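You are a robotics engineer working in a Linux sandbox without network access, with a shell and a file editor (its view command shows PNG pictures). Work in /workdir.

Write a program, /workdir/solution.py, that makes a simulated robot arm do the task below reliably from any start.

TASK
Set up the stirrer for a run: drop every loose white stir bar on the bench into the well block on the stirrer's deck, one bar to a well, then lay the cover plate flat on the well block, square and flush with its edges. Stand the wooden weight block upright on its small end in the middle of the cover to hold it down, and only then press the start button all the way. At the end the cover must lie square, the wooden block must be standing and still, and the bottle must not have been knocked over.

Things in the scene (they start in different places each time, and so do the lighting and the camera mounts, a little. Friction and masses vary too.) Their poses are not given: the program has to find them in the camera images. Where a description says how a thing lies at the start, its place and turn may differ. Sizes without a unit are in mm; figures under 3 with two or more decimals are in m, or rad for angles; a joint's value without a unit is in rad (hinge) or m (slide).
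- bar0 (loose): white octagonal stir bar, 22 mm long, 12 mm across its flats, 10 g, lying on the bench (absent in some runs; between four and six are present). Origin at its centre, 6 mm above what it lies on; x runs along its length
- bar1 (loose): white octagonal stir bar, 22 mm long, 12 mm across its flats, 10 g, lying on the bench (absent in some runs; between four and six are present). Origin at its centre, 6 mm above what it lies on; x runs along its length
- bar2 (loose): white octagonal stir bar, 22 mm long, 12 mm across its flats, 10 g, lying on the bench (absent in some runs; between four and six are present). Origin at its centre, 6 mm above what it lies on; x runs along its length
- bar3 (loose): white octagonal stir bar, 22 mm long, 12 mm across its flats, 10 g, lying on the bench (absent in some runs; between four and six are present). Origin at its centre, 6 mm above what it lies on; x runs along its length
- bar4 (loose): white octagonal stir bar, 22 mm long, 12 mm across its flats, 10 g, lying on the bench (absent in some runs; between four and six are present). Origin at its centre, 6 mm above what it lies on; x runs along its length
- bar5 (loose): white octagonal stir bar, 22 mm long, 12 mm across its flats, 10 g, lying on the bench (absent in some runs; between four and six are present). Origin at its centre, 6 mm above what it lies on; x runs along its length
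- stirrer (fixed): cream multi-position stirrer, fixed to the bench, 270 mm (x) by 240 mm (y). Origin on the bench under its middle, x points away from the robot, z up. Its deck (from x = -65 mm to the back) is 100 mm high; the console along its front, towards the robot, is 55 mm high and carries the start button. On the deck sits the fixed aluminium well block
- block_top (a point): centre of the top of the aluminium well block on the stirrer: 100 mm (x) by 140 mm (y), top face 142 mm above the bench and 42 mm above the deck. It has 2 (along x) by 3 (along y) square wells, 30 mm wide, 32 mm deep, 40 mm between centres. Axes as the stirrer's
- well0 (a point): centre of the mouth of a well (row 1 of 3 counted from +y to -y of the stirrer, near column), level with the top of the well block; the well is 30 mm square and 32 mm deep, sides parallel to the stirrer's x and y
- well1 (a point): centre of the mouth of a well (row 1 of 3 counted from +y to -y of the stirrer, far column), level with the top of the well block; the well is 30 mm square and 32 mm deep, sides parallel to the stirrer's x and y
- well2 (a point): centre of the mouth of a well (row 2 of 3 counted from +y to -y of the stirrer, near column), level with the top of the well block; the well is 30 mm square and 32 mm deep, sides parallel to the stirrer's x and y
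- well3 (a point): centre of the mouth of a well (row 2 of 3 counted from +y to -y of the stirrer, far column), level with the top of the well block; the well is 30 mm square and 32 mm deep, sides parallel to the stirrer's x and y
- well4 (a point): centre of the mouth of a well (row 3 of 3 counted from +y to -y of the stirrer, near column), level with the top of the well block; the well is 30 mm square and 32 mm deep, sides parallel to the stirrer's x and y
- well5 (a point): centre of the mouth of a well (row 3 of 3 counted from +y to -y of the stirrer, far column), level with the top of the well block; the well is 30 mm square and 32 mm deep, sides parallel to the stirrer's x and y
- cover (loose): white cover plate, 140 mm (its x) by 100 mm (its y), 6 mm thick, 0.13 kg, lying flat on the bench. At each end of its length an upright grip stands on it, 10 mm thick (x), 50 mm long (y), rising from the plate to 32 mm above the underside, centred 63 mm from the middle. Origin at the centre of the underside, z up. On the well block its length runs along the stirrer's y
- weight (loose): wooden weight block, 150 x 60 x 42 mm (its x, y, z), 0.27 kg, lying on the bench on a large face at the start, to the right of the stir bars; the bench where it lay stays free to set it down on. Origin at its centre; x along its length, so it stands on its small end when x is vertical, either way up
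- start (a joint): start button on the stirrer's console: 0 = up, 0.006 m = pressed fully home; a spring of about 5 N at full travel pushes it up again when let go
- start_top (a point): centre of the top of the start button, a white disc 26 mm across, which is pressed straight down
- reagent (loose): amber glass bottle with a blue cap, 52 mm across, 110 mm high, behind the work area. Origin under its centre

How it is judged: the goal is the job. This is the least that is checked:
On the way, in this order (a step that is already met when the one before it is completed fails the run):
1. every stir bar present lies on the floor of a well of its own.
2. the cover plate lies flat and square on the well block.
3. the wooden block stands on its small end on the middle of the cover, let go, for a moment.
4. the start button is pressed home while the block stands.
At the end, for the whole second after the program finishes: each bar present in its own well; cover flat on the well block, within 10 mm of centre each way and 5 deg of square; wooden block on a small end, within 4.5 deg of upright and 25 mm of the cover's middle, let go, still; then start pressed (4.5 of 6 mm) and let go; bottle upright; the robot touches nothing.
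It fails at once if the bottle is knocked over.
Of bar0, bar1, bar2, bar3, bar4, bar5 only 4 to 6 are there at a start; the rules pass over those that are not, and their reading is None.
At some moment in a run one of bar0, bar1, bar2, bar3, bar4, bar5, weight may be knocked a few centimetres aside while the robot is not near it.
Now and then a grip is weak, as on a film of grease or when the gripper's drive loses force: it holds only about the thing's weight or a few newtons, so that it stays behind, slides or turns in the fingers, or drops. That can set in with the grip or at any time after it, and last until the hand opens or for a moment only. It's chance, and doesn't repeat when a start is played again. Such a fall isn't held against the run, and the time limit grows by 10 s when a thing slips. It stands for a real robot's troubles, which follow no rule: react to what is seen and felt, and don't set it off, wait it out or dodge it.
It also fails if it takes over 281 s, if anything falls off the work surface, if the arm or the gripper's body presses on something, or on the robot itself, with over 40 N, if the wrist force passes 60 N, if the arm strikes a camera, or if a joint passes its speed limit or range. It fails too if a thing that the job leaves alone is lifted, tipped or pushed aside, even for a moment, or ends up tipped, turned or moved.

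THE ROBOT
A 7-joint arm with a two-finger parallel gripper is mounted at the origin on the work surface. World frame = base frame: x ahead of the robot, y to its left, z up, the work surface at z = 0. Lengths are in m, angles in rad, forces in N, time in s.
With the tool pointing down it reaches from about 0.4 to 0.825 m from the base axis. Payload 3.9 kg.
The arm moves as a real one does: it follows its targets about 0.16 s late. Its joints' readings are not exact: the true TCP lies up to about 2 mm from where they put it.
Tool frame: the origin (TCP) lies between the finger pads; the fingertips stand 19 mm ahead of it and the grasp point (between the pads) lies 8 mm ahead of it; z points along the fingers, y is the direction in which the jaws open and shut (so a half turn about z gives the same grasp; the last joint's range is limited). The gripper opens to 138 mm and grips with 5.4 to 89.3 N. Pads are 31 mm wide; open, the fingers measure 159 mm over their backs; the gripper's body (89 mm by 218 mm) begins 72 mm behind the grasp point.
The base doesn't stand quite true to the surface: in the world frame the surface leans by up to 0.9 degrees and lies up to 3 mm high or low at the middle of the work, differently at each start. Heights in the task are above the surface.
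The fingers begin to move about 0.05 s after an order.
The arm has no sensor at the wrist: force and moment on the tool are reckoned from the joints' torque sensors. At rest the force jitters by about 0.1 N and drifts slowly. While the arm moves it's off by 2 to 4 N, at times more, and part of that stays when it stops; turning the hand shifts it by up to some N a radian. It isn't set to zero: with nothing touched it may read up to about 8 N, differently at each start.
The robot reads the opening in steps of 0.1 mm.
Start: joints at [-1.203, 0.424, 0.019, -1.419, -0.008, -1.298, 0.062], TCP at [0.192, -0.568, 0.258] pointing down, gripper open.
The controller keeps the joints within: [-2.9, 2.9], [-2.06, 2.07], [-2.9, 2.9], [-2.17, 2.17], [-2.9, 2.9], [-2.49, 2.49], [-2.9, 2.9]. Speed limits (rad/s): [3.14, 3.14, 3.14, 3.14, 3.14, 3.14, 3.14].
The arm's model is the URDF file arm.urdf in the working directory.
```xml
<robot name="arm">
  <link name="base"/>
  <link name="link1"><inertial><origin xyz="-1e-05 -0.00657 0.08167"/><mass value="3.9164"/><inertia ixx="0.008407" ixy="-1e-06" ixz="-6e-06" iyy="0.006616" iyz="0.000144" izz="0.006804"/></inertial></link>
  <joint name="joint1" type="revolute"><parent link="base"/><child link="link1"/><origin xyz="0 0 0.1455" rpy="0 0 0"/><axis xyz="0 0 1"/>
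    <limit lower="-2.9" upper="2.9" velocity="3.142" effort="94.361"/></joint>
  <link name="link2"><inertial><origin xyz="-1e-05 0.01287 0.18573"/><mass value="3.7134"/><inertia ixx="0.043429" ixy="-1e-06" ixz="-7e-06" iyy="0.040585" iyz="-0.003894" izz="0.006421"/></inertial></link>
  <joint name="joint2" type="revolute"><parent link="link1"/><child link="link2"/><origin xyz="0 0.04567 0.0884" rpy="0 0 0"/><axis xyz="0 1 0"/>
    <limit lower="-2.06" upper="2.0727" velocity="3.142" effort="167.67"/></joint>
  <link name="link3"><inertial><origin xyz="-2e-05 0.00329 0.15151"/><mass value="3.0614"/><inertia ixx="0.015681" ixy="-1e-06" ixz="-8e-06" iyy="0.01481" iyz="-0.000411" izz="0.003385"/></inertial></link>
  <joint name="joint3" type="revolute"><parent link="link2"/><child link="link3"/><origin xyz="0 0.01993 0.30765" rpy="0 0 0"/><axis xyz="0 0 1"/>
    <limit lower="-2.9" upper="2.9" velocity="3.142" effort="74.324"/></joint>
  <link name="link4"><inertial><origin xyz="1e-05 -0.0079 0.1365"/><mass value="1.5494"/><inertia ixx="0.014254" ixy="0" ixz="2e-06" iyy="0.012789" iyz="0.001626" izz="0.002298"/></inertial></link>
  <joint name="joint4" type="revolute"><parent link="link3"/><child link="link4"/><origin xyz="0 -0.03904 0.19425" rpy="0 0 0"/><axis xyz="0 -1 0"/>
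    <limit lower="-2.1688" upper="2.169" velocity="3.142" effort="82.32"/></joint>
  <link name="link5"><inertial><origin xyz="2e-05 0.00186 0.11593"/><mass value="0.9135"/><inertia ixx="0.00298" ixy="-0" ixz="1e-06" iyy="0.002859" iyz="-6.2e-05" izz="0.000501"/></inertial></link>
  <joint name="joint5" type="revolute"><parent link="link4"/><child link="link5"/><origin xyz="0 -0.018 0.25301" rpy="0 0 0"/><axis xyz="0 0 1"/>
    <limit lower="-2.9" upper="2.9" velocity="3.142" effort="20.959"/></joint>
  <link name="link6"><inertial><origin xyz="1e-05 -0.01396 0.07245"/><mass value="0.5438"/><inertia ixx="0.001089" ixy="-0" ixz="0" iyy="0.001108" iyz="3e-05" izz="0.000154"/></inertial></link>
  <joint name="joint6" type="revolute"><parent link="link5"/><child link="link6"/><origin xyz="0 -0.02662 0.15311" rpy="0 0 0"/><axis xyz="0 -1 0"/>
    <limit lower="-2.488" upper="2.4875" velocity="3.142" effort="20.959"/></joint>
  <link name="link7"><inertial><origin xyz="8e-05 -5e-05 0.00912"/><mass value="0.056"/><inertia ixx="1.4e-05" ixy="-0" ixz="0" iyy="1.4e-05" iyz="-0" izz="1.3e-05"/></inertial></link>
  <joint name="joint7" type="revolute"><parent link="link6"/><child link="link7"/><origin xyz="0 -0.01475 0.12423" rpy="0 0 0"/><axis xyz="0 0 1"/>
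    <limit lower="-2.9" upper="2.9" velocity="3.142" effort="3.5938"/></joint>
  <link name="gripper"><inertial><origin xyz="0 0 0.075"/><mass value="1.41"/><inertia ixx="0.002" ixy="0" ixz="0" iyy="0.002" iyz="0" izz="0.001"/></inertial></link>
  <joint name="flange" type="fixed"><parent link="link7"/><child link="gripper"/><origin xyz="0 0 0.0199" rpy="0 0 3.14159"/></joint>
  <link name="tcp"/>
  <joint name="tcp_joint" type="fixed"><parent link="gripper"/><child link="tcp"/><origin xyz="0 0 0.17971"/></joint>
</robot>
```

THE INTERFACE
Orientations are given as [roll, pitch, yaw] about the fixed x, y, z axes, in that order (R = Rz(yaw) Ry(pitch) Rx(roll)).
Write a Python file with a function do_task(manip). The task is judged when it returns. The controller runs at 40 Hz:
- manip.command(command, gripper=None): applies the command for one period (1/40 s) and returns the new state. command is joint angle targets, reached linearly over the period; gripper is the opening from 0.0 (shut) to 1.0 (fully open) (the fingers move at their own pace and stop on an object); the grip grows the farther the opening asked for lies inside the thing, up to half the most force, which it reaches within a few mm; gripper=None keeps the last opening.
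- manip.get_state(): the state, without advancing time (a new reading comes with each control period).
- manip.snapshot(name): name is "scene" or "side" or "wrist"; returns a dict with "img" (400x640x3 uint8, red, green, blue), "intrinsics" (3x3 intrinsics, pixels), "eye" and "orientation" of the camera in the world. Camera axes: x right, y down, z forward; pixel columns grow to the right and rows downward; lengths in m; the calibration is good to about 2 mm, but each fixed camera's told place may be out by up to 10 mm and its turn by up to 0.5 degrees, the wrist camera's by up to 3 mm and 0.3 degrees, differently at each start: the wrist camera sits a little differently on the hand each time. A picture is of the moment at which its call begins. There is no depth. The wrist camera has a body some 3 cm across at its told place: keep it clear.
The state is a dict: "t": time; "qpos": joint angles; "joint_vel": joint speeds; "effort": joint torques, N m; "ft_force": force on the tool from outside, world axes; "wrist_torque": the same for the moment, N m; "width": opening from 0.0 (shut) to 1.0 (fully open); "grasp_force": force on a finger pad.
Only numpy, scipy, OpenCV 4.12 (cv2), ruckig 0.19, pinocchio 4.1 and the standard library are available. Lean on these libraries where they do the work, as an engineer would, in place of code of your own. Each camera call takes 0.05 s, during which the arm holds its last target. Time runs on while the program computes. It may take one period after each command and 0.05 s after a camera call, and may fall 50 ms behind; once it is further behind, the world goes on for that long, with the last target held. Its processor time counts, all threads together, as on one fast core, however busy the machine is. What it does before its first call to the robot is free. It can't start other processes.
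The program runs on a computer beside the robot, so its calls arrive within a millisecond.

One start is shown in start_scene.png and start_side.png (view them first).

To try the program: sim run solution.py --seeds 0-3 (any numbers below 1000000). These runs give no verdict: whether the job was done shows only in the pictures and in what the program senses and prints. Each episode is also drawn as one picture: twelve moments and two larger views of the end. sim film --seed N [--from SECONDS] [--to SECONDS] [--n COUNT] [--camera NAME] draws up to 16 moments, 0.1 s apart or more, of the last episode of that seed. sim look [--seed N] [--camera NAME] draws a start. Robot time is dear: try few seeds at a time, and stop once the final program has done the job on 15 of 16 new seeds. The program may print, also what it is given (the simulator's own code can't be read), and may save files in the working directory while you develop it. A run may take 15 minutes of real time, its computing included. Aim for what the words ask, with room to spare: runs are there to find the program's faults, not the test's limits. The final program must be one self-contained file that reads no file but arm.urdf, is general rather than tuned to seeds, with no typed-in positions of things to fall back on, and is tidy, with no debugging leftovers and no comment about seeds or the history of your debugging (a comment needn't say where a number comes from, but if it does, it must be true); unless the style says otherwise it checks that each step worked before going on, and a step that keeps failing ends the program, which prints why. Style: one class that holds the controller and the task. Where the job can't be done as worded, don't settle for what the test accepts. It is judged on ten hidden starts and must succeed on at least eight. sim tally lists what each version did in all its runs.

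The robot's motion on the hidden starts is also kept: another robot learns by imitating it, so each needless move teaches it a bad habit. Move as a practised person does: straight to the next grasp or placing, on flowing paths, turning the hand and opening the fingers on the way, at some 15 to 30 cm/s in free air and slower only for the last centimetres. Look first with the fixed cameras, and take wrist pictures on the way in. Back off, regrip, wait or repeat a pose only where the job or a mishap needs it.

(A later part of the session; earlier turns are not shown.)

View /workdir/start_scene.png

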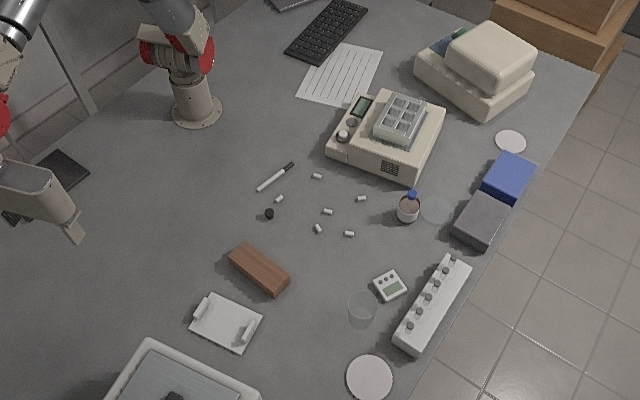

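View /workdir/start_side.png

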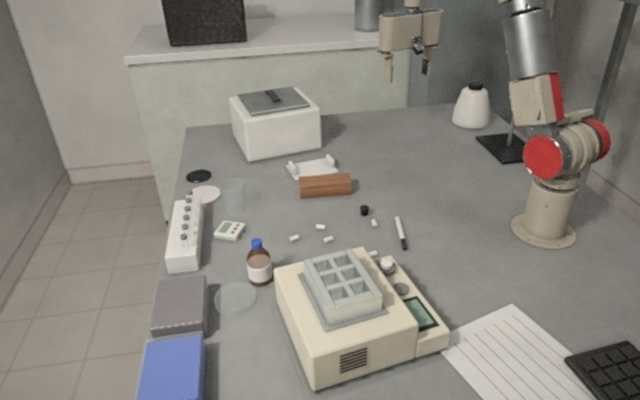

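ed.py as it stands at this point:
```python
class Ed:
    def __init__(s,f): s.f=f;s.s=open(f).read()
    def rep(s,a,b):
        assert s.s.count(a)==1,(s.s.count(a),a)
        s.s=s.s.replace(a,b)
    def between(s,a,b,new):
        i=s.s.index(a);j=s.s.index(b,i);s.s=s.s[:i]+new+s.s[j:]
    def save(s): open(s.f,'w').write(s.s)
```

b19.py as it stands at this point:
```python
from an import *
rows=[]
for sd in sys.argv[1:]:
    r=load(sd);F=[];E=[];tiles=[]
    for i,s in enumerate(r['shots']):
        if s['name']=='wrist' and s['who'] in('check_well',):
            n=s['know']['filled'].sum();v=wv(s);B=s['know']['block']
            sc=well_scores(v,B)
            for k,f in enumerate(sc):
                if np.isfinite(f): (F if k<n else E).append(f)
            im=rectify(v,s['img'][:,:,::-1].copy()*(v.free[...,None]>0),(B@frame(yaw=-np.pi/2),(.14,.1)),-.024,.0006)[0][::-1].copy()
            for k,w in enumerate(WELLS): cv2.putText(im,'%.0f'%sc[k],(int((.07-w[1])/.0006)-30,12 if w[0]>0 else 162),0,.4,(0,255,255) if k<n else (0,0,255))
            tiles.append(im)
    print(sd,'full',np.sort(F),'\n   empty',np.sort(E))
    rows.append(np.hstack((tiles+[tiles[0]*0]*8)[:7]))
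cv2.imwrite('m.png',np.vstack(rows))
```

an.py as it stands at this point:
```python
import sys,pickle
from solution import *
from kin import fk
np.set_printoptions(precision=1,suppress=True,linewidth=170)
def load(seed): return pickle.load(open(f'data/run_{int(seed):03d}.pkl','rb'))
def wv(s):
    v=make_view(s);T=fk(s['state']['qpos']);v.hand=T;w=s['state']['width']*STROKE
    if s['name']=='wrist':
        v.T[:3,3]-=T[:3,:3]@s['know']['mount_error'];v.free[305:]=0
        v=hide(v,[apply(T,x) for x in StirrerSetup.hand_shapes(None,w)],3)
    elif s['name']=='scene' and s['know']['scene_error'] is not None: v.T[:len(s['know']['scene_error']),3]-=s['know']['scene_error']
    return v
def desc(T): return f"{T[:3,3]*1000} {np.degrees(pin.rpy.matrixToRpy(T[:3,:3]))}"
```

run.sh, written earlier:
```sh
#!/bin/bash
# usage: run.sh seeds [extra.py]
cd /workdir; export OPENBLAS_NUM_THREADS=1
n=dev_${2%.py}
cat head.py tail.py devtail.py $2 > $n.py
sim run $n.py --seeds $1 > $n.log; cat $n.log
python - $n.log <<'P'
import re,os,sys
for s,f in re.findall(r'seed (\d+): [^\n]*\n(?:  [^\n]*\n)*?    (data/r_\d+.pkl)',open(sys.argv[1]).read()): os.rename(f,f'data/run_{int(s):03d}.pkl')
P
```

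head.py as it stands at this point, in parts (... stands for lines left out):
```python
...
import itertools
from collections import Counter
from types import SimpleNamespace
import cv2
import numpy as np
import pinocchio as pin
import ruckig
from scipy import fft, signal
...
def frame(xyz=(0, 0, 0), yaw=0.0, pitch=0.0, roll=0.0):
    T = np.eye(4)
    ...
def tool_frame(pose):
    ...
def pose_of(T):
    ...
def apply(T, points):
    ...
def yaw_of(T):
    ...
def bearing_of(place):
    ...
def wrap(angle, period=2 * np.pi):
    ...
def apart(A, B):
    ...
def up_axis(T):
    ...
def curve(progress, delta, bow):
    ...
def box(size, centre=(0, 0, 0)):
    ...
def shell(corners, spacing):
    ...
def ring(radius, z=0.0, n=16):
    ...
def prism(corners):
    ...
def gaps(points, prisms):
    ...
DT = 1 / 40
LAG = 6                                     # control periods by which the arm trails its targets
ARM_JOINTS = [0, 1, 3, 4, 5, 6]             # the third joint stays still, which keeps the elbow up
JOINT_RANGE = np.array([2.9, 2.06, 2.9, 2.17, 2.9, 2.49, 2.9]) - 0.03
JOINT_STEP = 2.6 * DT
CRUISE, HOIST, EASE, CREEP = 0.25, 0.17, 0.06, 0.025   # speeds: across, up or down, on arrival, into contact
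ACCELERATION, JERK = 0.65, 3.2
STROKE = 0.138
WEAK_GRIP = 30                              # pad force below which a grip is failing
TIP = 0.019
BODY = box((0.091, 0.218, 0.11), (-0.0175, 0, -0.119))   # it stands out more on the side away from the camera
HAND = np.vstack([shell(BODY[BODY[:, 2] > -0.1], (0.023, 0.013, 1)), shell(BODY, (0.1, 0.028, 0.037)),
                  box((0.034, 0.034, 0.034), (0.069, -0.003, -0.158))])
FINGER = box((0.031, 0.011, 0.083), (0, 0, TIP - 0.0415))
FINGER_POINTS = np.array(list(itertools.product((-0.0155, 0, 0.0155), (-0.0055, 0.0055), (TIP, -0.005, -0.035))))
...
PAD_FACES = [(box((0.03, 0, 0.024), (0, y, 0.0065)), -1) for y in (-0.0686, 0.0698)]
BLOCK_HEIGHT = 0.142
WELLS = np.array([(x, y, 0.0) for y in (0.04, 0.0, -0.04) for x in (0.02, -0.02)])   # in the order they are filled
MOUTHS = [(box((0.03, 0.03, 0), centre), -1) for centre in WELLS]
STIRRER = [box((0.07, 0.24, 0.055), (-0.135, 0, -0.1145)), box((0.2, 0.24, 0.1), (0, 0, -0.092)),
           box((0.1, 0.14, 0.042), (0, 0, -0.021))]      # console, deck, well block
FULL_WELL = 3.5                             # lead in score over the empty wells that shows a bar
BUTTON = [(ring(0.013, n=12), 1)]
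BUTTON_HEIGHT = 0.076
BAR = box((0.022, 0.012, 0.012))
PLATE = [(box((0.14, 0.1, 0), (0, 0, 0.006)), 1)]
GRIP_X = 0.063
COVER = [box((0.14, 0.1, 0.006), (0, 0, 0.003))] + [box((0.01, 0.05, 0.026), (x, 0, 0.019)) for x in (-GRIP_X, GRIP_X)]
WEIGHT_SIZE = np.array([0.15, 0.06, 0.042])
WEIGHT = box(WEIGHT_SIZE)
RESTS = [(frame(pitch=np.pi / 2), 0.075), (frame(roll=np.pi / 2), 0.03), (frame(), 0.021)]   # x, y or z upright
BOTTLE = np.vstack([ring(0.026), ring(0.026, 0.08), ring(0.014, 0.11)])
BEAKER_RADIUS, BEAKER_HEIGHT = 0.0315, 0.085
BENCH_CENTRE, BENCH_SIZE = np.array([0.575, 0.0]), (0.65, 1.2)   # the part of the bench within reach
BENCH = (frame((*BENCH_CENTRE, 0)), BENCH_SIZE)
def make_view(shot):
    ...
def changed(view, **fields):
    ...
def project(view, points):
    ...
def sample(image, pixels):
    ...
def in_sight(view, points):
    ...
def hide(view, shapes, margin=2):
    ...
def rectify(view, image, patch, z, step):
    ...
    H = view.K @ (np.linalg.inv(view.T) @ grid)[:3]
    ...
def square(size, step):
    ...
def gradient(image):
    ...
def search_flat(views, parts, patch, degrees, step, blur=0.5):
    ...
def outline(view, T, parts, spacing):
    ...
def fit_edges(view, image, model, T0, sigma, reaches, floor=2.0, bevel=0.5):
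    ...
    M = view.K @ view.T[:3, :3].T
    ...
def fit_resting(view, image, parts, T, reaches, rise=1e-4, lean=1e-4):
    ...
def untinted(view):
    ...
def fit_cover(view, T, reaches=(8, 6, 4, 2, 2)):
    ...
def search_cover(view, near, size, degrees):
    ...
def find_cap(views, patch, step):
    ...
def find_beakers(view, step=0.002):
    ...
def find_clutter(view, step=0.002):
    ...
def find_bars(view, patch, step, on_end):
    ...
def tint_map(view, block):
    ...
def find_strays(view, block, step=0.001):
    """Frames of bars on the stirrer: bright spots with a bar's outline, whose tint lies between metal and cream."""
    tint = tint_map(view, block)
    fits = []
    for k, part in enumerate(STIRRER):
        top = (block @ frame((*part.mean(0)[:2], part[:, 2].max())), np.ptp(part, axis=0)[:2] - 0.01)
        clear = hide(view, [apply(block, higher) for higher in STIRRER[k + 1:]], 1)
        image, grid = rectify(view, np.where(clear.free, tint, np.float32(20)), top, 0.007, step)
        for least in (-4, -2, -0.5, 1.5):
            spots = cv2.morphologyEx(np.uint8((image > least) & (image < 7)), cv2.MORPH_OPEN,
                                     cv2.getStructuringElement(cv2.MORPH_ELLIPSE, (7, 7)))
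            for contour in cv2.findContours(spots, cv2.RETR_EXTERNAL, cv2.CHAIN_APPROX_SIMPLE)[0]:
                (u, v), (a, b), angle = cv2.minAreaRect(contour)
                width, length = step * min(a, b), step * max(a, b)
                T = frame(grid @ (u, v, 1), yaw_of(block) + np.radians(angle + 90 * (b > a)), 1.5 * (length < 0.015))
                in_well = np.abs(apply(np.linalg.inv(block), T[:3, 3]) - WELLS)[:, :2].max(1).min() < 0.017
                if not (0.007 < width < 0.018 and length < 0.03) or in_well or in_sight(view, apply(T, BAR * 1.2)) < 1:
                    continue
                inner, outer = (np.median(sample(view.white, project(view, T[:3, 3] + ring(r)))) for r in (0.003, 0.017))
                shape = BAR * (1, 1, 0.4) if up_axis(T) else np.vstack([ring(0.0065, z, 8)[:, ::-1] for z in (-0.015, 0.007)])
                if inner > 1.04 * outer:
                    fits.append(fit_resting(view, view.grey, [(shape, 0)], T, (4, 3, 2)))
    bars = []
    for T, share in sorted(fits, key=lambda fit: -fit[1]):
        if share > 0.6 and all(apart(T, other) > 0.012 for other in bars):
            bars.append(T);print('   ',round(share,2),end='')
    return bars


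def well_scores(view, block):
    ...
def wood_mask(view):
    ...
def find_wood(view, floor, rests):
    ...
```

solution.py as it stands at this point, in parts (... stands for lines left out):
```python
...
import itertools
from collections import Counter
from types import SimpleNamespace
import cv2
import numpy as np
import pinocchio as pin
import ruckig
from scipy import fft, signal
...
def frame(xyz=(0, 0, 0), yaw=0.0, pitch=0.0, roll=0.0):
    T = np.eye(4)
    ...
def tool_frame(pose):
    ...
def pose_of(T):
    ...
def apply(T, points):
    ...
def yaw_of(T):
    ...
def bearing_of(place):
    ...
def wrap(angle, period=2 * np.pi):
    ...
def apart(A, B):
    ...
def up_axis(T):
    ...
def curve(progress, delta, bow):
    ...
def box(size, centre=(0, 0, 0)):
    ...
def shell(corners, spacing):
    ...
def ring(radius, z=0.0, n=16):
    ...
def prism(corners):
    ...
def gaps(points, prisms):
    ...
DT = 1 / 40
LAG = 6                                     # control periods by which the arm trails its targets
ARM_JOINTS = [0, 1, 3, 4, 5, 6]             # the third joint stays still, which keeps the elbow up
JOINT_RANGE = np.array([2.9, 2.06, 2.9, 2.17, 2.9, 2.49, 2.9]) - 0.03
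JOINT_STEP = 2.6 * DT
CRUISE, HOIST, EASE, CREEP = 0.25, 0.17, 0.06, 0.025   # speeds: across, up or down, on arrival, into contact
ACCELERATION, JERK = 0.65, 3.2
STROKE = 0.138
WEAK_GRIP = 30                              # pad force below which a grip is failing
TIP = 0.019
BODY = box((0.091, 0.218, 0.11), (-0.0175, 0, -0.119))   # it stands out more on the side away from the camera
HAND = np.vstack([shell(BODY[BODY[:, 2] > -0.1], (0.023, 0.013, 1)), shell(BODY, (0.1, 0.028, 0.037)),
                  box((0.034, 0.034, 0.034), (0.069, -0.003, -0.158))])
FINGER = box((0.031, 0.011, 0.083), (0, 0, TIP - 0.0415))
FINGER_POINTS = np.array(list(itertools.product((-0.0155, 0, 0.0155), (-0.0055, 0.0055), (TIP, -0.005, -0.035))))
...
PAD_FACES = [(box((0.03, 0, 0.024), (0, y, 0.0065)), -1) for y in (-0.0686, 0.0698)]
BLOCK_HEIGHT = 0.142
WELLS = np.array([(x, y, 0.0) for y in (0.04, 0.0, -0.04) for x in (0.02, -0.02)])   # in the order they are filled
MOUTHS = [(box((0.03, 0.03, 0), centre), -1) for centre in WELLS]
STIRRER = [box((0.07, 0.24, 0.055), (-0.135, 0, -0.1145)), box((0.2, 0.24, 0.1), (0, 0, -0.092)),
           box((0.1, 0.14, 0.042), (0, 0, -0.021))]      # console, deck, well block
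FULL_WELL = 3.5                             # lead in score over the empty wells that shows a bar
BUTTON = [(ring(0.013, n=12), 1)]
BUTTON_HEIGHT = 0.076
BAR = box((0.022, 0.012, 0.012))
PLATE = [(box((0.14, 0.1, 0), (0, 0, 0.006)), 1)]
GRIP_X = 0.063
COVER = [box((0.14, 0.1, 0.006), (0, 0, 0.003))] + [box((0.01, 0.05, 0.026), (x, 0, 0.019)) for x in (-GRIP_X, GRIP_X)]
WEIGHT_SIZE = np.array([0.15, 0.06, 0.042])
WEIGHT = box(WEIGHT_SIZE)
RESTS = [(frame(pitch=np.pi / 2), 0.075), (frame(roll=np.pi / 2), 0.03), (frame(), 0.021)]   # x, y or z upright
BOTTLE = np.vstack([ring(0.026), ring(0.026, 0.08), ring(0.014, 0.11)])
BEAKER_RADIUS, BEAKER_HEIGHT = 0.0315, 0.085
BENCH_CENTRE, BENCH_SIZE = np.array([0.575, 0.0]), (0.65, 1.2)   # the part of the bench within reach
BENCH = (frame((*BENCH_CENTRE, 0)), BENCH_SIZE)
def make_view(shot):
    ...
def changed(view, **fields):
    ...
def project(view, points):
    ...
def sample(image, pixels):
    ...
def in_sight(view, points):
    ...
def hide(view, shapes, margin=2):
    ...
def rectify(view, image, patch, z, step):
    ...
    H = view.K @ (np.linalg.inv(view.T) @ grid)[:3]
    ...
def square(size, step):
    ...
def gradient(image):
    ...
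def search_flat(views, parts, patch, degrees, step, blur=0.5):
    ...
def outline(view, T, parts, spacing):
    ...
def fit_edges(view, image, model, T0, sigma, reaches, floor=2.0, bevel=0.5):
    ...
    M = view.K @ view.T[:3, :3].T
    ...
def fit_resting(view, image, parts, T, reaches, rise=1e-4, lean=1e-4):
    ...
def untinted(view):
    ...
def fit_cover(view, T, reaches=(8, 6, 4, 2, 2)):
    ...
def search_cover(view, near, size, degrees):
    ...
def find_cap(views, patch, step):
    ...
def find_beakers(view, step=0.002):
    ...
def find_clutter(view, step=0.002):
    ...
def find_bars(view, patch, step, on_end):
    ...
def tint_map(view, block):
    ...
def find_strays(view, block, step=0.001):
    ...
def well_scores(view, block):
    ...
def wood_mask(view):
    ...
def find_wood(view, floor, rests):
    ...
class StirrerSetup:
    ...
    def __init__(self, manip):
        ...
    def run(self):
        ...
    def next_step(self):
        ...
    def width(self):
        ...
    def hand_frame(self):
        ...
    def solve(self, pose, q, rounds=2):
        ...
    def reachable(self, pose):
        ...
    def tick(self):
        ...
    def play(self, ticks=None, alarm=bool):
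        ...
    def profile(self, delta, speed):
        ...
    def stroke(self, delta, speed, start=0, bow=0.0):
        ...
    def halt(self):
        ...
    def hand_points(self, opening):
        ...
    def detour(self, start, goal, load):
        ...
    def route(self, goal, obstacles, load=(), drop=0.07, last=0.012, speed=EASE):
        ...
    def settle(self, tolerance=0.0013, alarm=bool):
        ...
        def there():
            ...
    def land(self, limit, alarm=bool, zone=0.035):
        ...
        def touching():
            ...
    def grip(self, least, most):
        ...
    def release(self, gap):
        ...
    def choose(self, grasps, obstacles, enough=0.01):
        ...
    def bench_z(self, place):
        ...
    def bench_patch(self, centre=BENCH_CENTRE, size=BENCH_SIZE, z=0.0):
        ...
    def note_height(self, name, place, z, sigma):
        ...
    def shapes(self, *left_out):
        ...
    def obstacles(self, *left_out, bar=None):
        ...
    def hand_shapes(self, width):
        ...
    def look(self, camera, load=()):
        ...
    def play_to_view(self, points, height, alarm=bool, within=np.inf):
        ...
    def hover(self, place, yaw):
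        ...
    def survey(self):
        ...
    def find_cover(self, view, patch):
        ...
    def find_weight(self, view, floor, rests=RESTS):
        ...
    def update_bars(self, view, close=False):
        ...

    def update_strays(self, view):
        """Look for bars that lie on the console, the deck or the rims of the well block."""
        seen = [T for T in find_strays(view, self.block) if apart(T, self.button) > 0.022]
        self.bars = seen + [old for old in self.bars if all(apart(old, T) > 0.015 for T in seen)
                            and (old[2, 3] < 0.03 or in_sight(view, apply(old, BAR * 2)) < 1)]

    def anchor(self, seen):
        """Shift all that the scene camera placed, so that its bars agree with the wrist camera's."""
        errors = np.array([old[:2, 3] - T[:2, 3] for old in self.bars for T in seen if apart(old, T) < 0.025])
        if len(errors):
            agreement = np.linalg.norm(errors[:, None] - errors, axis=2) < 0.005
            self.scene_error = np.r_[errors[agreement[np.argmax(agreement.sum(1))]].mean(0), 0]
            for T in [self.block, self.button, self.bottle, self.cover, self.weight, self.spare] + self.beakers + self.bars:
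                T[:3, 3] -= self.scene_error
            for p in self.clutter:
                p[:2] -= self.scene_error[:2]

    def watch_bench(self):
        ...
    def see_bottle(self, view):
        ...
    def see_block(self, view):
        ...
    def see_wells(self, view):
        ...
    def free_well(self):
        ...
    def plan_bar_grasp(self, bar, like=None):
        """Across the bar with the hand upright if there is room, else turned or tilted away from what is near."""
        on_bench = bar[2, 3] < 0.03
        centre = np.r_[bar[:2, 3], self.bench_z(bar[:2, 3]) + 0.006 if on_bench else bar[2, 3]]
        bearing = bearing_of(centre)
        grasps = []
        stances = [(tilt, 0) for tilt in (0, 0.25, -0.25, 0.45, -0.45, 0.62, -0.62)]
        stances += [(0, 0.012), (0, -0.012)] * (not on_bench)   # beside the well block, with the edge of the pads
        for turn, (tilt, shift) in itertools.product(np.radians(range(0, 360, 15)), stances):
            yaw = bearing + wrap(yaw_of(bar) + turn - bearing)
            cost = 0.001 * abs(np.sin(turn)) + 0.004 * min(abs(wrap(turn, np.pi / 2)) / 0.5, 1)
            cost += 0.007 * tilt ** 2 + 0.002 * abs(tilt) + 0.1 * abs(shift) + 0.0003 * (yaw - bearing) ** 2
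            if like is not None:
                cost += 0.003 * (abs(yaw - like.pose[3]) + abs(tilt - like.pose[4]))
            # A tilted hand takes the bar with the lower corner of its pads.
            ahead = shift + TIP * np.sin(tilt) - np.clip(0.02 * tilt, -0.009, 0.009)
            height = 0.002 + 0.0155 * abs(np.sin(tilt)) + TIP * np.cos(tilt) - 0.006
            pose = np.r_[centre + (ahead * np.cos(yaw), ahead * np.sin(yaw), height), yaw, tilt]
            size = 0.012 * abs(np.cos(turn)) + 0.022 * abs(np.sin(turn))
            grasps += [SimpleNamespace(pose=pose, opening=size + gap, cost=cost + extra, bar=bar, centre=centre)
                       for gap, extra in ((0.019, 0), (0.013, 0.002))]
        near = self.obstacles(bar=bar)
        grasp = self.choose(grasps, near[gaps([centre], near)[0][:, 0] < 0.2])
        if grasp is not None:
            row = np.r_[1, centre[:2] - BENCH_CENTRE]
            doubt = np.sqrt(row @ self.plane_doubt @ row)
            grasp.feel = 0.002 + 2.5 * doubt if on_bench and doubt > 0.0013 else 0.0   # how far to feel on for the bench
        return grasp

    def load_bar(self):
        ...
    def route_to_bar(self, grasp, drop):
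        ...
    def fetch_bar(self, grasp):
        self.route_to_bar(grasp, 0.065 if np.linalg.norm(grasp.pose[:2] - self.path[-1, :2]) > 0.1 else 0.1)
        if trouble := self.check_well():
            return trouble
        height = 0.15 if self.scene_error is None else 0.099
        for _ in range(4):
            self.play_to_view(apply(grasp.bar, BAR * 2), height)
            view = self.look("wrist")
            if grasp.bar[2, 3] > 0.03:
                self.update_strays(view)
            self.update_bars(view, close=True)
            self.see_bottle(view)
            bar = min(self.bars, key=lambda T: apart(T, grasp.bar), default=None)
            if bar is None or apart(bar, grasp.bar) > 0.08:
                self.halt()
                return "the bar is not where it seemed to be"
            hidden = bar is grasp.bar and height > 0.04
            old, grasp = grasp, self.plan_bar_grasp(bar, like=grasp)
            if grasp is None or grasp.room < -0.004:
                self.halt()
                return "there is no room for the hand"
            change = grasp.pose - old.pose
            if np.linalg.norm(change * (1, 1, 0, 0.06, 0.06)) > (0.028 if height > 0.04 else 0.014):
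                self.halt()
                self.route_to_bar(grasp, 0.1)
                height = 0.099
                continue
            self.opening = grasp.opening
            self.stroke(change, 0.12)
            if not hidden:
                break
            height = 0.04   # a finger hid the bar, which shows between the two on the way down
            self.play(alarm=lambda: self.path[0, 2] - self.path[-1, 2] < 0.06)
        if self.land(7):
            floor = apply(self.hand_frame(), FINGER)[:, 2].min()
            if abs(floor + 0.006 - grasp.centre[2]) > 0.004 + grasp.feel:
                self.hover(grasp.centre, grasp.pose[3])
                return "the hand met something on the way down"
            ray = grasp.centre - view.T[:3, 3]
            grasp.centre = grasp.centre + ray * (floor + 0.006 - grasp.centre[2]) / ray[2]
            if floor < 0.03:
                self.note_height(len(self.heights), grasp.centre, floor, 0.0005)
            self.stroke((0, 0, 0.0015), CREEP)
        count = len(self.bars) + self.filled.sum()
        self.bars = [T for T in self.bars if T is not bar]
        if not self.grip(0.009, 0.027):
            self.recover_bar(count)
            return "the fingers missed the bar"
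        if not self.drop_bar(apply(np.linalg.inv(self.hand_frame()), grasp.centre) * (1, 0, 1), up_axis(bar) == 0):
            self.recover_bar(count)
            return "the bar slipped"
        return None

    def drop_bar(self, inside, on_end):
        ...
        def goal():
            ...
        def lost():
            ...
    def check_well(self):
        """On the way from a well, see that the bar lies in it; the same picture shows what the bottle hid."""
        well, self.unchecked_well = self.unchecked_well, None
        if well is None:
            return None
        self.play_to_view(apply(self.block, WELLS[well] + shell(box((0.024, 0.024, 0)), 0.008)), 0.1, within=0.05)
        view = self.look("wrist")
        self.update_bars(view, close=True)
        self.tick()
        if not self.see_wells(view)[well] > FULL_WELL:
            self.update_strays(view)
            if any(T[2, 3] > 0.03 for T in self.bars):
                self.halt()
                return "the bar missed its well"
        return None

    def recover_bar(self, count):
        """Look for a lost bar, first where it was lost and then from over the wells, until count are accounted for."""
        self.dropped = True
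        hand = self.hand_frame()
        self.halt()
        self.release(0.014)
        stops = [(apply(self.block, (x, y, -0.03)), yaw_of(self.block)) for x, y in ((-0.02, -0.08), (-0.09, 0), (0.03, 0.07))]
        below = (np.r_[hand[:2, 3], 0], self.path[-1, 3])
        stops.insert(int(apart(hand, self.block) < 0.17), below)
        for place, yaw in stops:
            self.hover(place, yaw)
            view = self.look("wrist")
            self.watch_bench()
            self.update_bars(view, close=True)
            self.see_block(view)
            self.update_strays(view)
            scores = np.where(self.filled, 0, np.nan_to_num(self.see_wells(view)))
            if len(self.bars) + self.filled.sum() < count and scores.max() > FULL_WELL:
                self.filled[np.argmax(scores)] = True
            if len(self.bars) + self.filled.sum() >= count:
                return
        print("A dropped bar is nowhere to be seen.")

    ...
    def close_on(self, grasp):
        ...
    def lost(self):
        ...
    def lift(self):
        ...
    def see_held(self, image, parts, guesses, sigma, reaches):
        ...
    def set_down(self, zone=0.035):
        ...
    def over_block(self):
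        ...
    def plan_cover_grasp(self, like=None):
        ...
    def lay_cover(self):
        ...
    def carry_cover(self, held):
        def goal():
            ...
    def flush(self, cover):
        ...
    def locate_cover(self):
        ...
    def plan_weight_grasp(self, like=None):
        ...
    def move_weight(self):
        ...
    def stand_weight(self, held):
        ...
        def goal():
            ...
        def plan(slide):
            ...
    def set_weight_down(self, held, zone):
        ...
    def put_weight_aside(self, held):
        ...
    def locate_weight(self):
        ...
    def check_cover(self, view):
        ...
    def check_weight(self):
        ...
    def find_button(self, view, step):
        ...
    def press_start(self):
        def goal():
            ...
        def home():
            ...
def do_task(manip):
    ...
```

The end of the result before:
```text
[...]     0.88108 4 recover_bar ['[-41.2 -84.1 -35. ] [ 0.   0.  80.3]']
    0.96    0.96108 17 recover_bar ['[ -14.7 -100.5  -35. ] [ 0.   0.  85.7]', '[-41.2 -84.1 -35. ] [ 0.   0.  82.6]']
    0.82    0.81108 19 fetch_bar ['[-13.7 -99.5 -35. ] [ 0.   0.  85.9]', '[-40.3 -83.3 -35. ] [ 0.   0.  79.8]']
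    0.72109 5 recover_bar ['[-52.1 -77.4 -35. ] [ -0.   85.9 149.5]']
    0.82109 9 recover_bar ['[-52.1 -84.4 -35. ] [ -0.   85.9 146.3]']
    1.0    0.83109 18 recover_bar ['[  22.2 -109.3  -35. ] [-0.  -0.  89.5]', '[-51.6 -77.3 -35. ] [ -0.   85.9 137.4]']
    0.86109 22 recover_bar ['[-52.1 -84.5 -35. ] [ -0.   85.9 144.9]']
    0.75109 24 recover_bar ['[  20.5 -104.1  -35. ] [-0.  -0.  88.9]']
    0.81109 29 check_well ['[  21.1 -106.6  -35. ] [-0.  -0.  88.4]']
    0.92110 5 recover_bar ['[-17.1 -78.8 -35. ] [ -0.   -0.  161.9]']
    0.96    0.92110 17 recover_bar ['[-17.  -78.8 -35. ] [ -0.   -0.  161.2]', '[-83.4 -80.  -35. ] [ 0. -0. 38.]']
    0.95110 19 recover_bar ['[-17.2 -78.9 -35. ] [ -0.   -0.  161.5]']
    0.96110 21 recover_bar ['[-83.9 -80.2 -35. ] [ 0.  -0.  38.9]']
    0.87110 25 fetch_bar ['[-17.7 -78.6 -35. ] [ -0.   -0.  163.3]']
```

```bash
cd /workdir && python - <<'E'
from ed import Ed
e=Ed('head.py')
e.rep("for least in (-4, -2, -0.5, 1.5):","for least in (1.5,) if part is STIRRER[-1] else (-4, -2, -0.5, 1.5):")
e.rep(";print('   ',round(share,2),end='')","")
e.save()
e=Ed('tail.py')
e.between("        seen = [T for T in find_strays","    def anchor",'''        seen = [T for T in find_strays(view, self.block)
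                if apart(T, self.button) > 0.022 and sum(apart(T, phantom) < 0.008 for phantom in self.phantoms) < 2]
        self.bars = seen + [old for old in self.bars if all(apart(old, T) > 0.015 for T in seen)]

''')
e.rep("        if not self.see_wells(view)[well] > FULL_WELL:\n            self.update_strays(view)\n            if any(T[2, 3] > 0.03 for T in self.bars):","        if self.see_wells(view)[well] < FULL_WELL:\n            known = len(self.bars)\n            self.update_strays(view)\n            if len(self.bars) > known:")
e.rep("        for place, yaw in stops:","        for (place, yaw), doubt in zip(stops, (2, 1.7, 1.4, 1)):")
e.rep("scores.max() > FULL_WELL:","scores.max() > doubt * FULL_WELL:")
e.rep("            self.recover_bar(count)\n            return \"the fingers missed","            self.phantoms.append(bar)\n            self.recover_bar(count)\n            return \"the fingers missed")
e.rep("> 7:","> 9:")
e.rep('''        stances = [(tilt, 0) for tilt in (0, 0.25, -0.25, 0.45, -0.45, 0.62, -0.62)]
        stances += [(0, 0.012), (0, -0.012)] * (not on_bench)   # beside the well block, with the edge of the pads
''','''        stances = [(tilt, 0) for tilt in (0, 0.25, -0.25, 0.45, -0.45, 0.62, -0.62)] + [(0, 0.012), (0, -0.012)]
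''')
e.rep("0.1 * abs(shift)","0.35 * abs(shift)")
e.rep("else turned or tilted away","else turned, tilted or shifted away")
e.rep('''                self.hover(grasp.centre, grasp.pose[3])
''','''                for tip in apply(self.hand_frame(), box((0, self.width + 0.02, 0), (0, 0, TIP))):
                    self.clutter.append(np.r_[tip[:2], 0, 0, 0, 0.002, floor])
                self.stroke((0, 0, 0.03), HOIST)
''')
e.save()
E
./run.sh 108-110 ia.py | grep -v "DBG\|^     \["
```

```text
seed 108: ran (69.65 s, 1.2 s of it while the program computed)
  peaks (forces smoothed over 0.04 s; joint_speed as a share of its limit): {'wrist_N': 18.92, 'joint_speed': 0.56}
  printed:
    INJECT drop_bar 5.6
    7.8 s, load_bar: the bar slipped
    INJECT drop_bar 26.4
    28.2 s, load_bar: the bar slipped
    INJECT drop_bar 38.8
    40.2 s, load_bar: the bar slipped
    42.8 s, load_bar: the hand met something on the way down
    58.9 s, load_bar: the hand met something on the way down
    59.3 s, load_bar: the hand met something on the way down
    63.2 s, load_bar: the hand met something on the way down
    65.5 s, load_bar: the hand met something on the way down
    67.7 s, load_bar: the hand met something on the way down
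    68.1 s, load_bar: the hand met something on the way down
    Traceback (most recent call last):
      File "/workdir/dev_ia.py", line 1434, in do_task
        job.run()
        ~~~~~~~^^
      File "/workdir/dev_ia.py", line 501, in run
        raise RuntimeError(f"{step.__name__} keeps failing: {trouble}")
    RuntimeError: load_bar keeps failing: the hand met something on the way down
    
    plane [0.0025 0.0108 0.0038] 3 filled 5 [6.8, 6.9, 11.5, 6.6, 8.1, 0.0]
    weak [] slow [(14.1, 'watch_bench', 76), (20.3, 'watch_bench', 180), (28.5, 'watch_bench', 427), (34.4, 'watch_bench', 404), (40.4, 'watch_bench', 503), (42.2, 'fetch_bar', 67), (42.8, 'fetch_bar', 114), (45.2, 'fetch_bar', 86), (49.1, 'watch_bench', 568), (54.8, 'watch_bench', 548), (55.6, 'check_well', 110), (58.4, 'fetch_bar', 64), (59.3, 'fetch_bar', 80), (62.6, 'fetch_bar', 64), (63.2, 'fetch_bar', 66), (64.9, 'fetch_bar', 72), (65.3, 'fetch_bar', 72), (65.5, 'fetch_bar', 93), (67.1, 'fetch_bar', 72), (67.5, 'fetch_bar', 80), (67.7, 'fetch_bar', 61), (67.9, 'fetch_bar', 96), (68.1, 'fetch_bar', 68)]
    data/r_1799223341021989214.pkl
seed 109: ran (65.51 s, 0.81 s of it while the program computed)
  peaks (forces smoothed over 0.04 s; joint_speed as a share of its limit): {'wrist_N': 19.89, 'joint_speed': 0.5}
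  printed:
    INJECT drop_bar 5.7
    7.3 s, load_bar: the bar slipped
    INJECT drop_bar 24.8
    26.6 s, load_bar: the bar slipped
    INJECT drop_bar 36.6
    38.6 s, load_bar: the bar slipped
    Done after 64.0 s.
    plane [ 0.0008  0.0016 -0.0129] 3 filled 4 [9.7, 11.2, 7.5, 13.1, 0.0, 0.0]
    weak [] slow [(11.7, 'drop_bar', 88), (13.1, 'watch_bench', 331), (18.3, 'drop_bar', 167), (18.4, 'drop_bar', 105), (19.6, 'watch_bench', 126), (22.1, 'fetch_bar', 187), (26.9, 'watch_bench', 372), (30.0, 'fetch_bar', 72), (33.8, 'watch_bench', 240), (35.3, 'fetch_bar', 175), (38.8, 'watch_bench', 395), (43.4, 'watch_bench', 140), (43.9, 'check_well', 87), (57.1, 'see_held', 249), (57.6, 'see_held', 527)]
    data/r_1799223334234435597.pkl
seed 110: ran (62.47 s, 1.32 s of it while the program computed)
  peaks (forces smoothed over 0.04 s; joint_speed as a share of its limit): {'wrist_N': 16.83, 'joint_speed': 0.49}
  printed:
    INJECT drop_bar 6.6
    8.2 s, load_bar: the bar slipped
    INJECT drop_bar 25.2
    27.0 s, load_bar: the bar slipped
    INJECT drop_bar 36.0
    Done after 60.8 s.
    plane [0.0002 0.0011 0.0048] 2 filled 4 [7.7, 11.0, 10.8, 9.7, 0.0, 0.0]
    weak [] slow [(8.4, 'watch_bench', 172), (14.1, 'watch_bench', 76), (20.4, 'watch_bench', 88), (27.1, 'watch_bench', 243), (28.5, 'fetch_bar', 68), (32.9, 'watch_bench', 120), (35.1, 'fetch_bar', 100)]
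    data/r_1799223326136876075.pkl
seed 108 drawn, picture: /workdir/pics/film_53_108.png
seed 109 drawn, picture: /workdir/pics/film_53_109.png
seed 110 drawn, picture: /workdir/pics/film_53_110.png
3 run
```

```bash
cd /workdir && export OPENBLAS_NUM_THREADS=1; python show.py 108 40 70; cp m.png m1.png; python b19.py 108 109 110; python - <<'E'
from an import *
r=load(108);B=r['shots'][-1]['know']['block']
for c in r['cmd'][::4]:
    if 56.5<c[2]['t']<60 or 41.5<c[2]['t']<43: T=np.linalg.inv(B)@fk(c[2]['qpos']);print('%.1f'%c[2]['t'],desc(T),c[2]['ft_force'],'%.1f %.1f %.1f'%(c[2]['grasp_force'],c[2]['width']*138,c[1]*138))
E
```

View /workdir/m1.png

View /workdir/m.png

```text
108 full [ 9.1  9.8  9.9  9.9 10.2 10.7 10.8 11.2 12.4 12.4 12.5 15.4 15.4 15.6] 
   empty [3.1 3.7 4.  4.6 4.9 4.9 5.5 5.7]
109 full [11.3 12.3 13.  16.7 17.2 17.3 19.  19.4 19.7 23.8] 
   empty [4.1 7.7 7.8 8.1 8.6 8.9]
110 full [11.1 13.3 13.8 15.7 15.8 17.1 17.3 18.  18.9 19.9] 
   empty [5.1 5.3 5.4 5.9 6.2 6.3 6.8 8.  8. ]
41.5 [  78.2 -273.9    9.4] [ 179.4   -8.9 -105.5] [ 2.9  0.6 -3.9] 0.0 44.0 44.1
41.6 [  82.8 -273.6    9.4] [ 179.4  -10.2 -113.4] [ 3.5 -0.4 -4. ] 0.0 44.0 44.1
41.7 [  87.2 -272.4    9.2] [ 179.5  -11.5 -121. ] [ 4.5  0.6 -4.5] 0.0 44.0 44.1
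41.8 [  91.6 -273.     8.4] [ 179.7  -12.7 -127.9] [ 3.6  1.5 -4.9] 0.0 44.0 44.1
41.9 [  94.9 -271.7    4.4] [ 179.8  -13.6 -133.2] [ 3.7  1.9 -2.4] 0.0 44.0 44.1
42.0 [  96.8 -270.7   -4.8] [ 179.9  -14.2 -136.6] [ 4.4  1.6 -4.2] 0.0 44.0 44.1
42.1 [  97.  -270.6  -17.6] [ 179.8  -14.6 -138.4] [ 2.7  0.3 -3.5] 0.0 44.0 44.1
42.3 [ 101.9 -270.7  -37.9] [-179.9  -14.2 -139.3] [ 1.5  0.  -4.1] 0.0 44.0 44.1
42.4 [ 102.1 -271.4  -54.6] [-180.   -14.2 -139.5] [ 3.4  0.9 -1.8] 0.0 44.0 44.1
42.5 [ 102.5 -272.4  -71.8] [ 180.   -14.2 -139.7] [ 3.5 -0.4 -4. ] 0.0 44.0 44.1
42.6 [ 102.8 -273.5  -87.5] [ 179.9  -14.2 -139.8] [ 5.9 -0.2 -4.4] 0.0 44.0 44.1
42.7 [ 102.7 -273.8  -99.2] [ 179.8  -14.2 -139.9] [ 2.3  0.1 -4.4] 0.0 44.0 44.1
42.9 [ 104.1 -274.5 -104.7] [-180.   -14.2 -139.9] [2.5 2.6 8.9] 6.3 44.0 31.0
43.0 [ 105.3 -277.  -104.7] [-179.6  -14.2 -139.9] [ 5.7 -1.7  6.3] 4.8 35.3 31.0
56.5 [  50.9 -134.5   39.2] [180.   -5.5  -0.1] [ 0.3  0.1 -4.7] 0.0 44.0 44.1
56.6 [  53.5 -142.9   39.2] [179.9  -6.   -8. ] [ 1.1  2.9 -4. ] 0.0 44.0 44.1
56.7 [  56.1 -151.2   39.5] [179.9  -6.6 -16. ] [ 0.6  0.9 -3.6] 0.0 44.0 44.1
56.8 [  59.  -159.6   40.8] [-180.    -7.3  -23.9] [ 1.5  2.7 -3.6] 0.0 44.0 44.1
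56.9 [  60.1 -168.3   42. ] [-179.9   -7.8  -31.9] [ 1.1  2.4 -2.9] 0.0 44.0 44.1
57.0 [  60.6 -176.9   41.3] [179.9  -8.2 -39.8] [ 0.6  2.4 -4.5] 0.0 44.0 44.1
57.1 [  63.2 -184.8   41.7] [180.   -8.8 -47.7] [ 2.2  2.  -2.1] 0.0 44.0 44.1
57.2 [  65.8 -192.3   41.7] [180.   -9.3 -55.5] [ 4.2  3.  -4.6] 0.0 44.0 44.1
57.3 [  68.5 -200.8   41.8] [179.9  -9.8 -63.5] [ 1.4  1.4 -4.5] 0.0 44.0 44.1
57.4 [  71.3 -209.    41.8] [179.9 -10.4 -71.4] [ 2.9  2.4 -3. ] 0.0 44.0 44.1
57.5 [  74.8 -217.1   41.8] [-179.9  -10.9  -79.4] [ 1.5  2.2 -5.8] 0.0 44.0 44.1
57.6 [  79.2 -224.8   41.8] [-179.6  -11.3  -87.3] [ 3.5  3.5 -4.2] 0.0 44.0 44.1
57.7 [  81.8 -233.3   41.7] [-179.7  -11.8  -95.2] [ 3.7  2.  -4.9] 0.0 44.0 44.1
57.8 [  85.  -242.6   42. ] [-179.6  -12.5 -103.1] [ 3.9  1.5 -4.3] 0.0 44.0 44.1
57.9 [  88.1 -251.5   40.7] [-179.5  -13.  -110.9] [ 3.9  1.1 -4.5] 0.0 44.0 44.1
58.0 [  90.8 -259.    35.4] [-179.5  -13.4 -117.9] [ 3.8 -0.3 -4. ] 0.0 44.0 44.1
58.1 [  92.8 -265.6   25. ] [-179.5  -13.7 -123.4] [ 3.3  1.  -4.6] 0.0 44.0 44.1
58.2 [  92.8 -271.7   10.7] [-179.6  -14.1 -127.2] [ 2.5  0.9 -5.4] 0.0 44.0 44.1
58.3 [  97.3 -277.    -2.9] [-179.3  -13.9 -129.4] [ 4.3  1.4 -3.8] 0.0 44.0 44.1
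58.5 [  96.8 -274.1  -30.5] [-179.6  -14.  -129.7] [ 3.5 -0.2 -5.5] 0.0 44.0 44.1
58.6 [  96.5 -269.7  -47.8] [-179.7  -14.  -129.4] [ 4.   0.9 -3.7] 0.0 44.0 44.1
58.7 [  95.5 -267.7  -66.5] [-179.9  -14.2 -129.7] [ 2.9  0.2 -4.5] 0.0 44.0 44.1
58.8 [  95.6 -270.2  -83. ] [-179.9  -14.3 -131.1] [ 4.2  0.3 -3.4] 0.0 44.0 44.1
58.9 [  95.3 -271.1  -96.7] [ 180.   -14.4 -133.2] [ 4.2  1.5 -4.7] 0.0 44.0 44.1
59.0 [  93.2 -272.9 -104.7] [ 179.8  -14.8 -135.4] [1.7 0.8 8.9] 5.0 44.0 44.1
59.1 [  94.3 -274.2 -104.7] [ 180.   -14.7 -136.9] [2.7 1.4 6.5] 5.0 44.0 44.1
59.2 [  95.2 -274.5 -104.7] [-180.   -14.6 -137.7] [2.5 1.6 5.8] 4.3 44.0 44.1
59.4 [  95.5 -274.6 -104.7] [-180.   -14.5 -137.9] [2.4 0.6 6. ] 4.8 44.0 43.4
59.5 [  95.6 -274.7 -104.7] [-179.9  -14.5 -137.9] [3.3 0.4 6.6] 4.6 43.5 43.4
59.6 [  95.7 -274.7 -104.6] [-179.9  -14.5 -137.9] [ 4.4 -0.4  4.1] 3.3 43.3 43.4
59.7 [  93.9 -274.2 -103.9] [ 179.7  -14.8 -137.9] [ 3.   0.5 -4.2] 0.0 43.3 43.4
59.8 [  91.9 -274.3  -93.7] [ 179.3  -15.2 -137.8] [ 3.   2.  -7.9] 0.0 43.3 43.4
59.9 [  94.9 -275.2  -70.2] [ 179.6  -14.9 -137.9] [ 4.3 -0.  -4.6] 0.0 43.3 43.4
60.0 [  95.5 -275.1  -47.6] [ 179.7  -14.8 -138. ] [ 4.   1.7 -3.1] 0.0 43.3 43.4
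```

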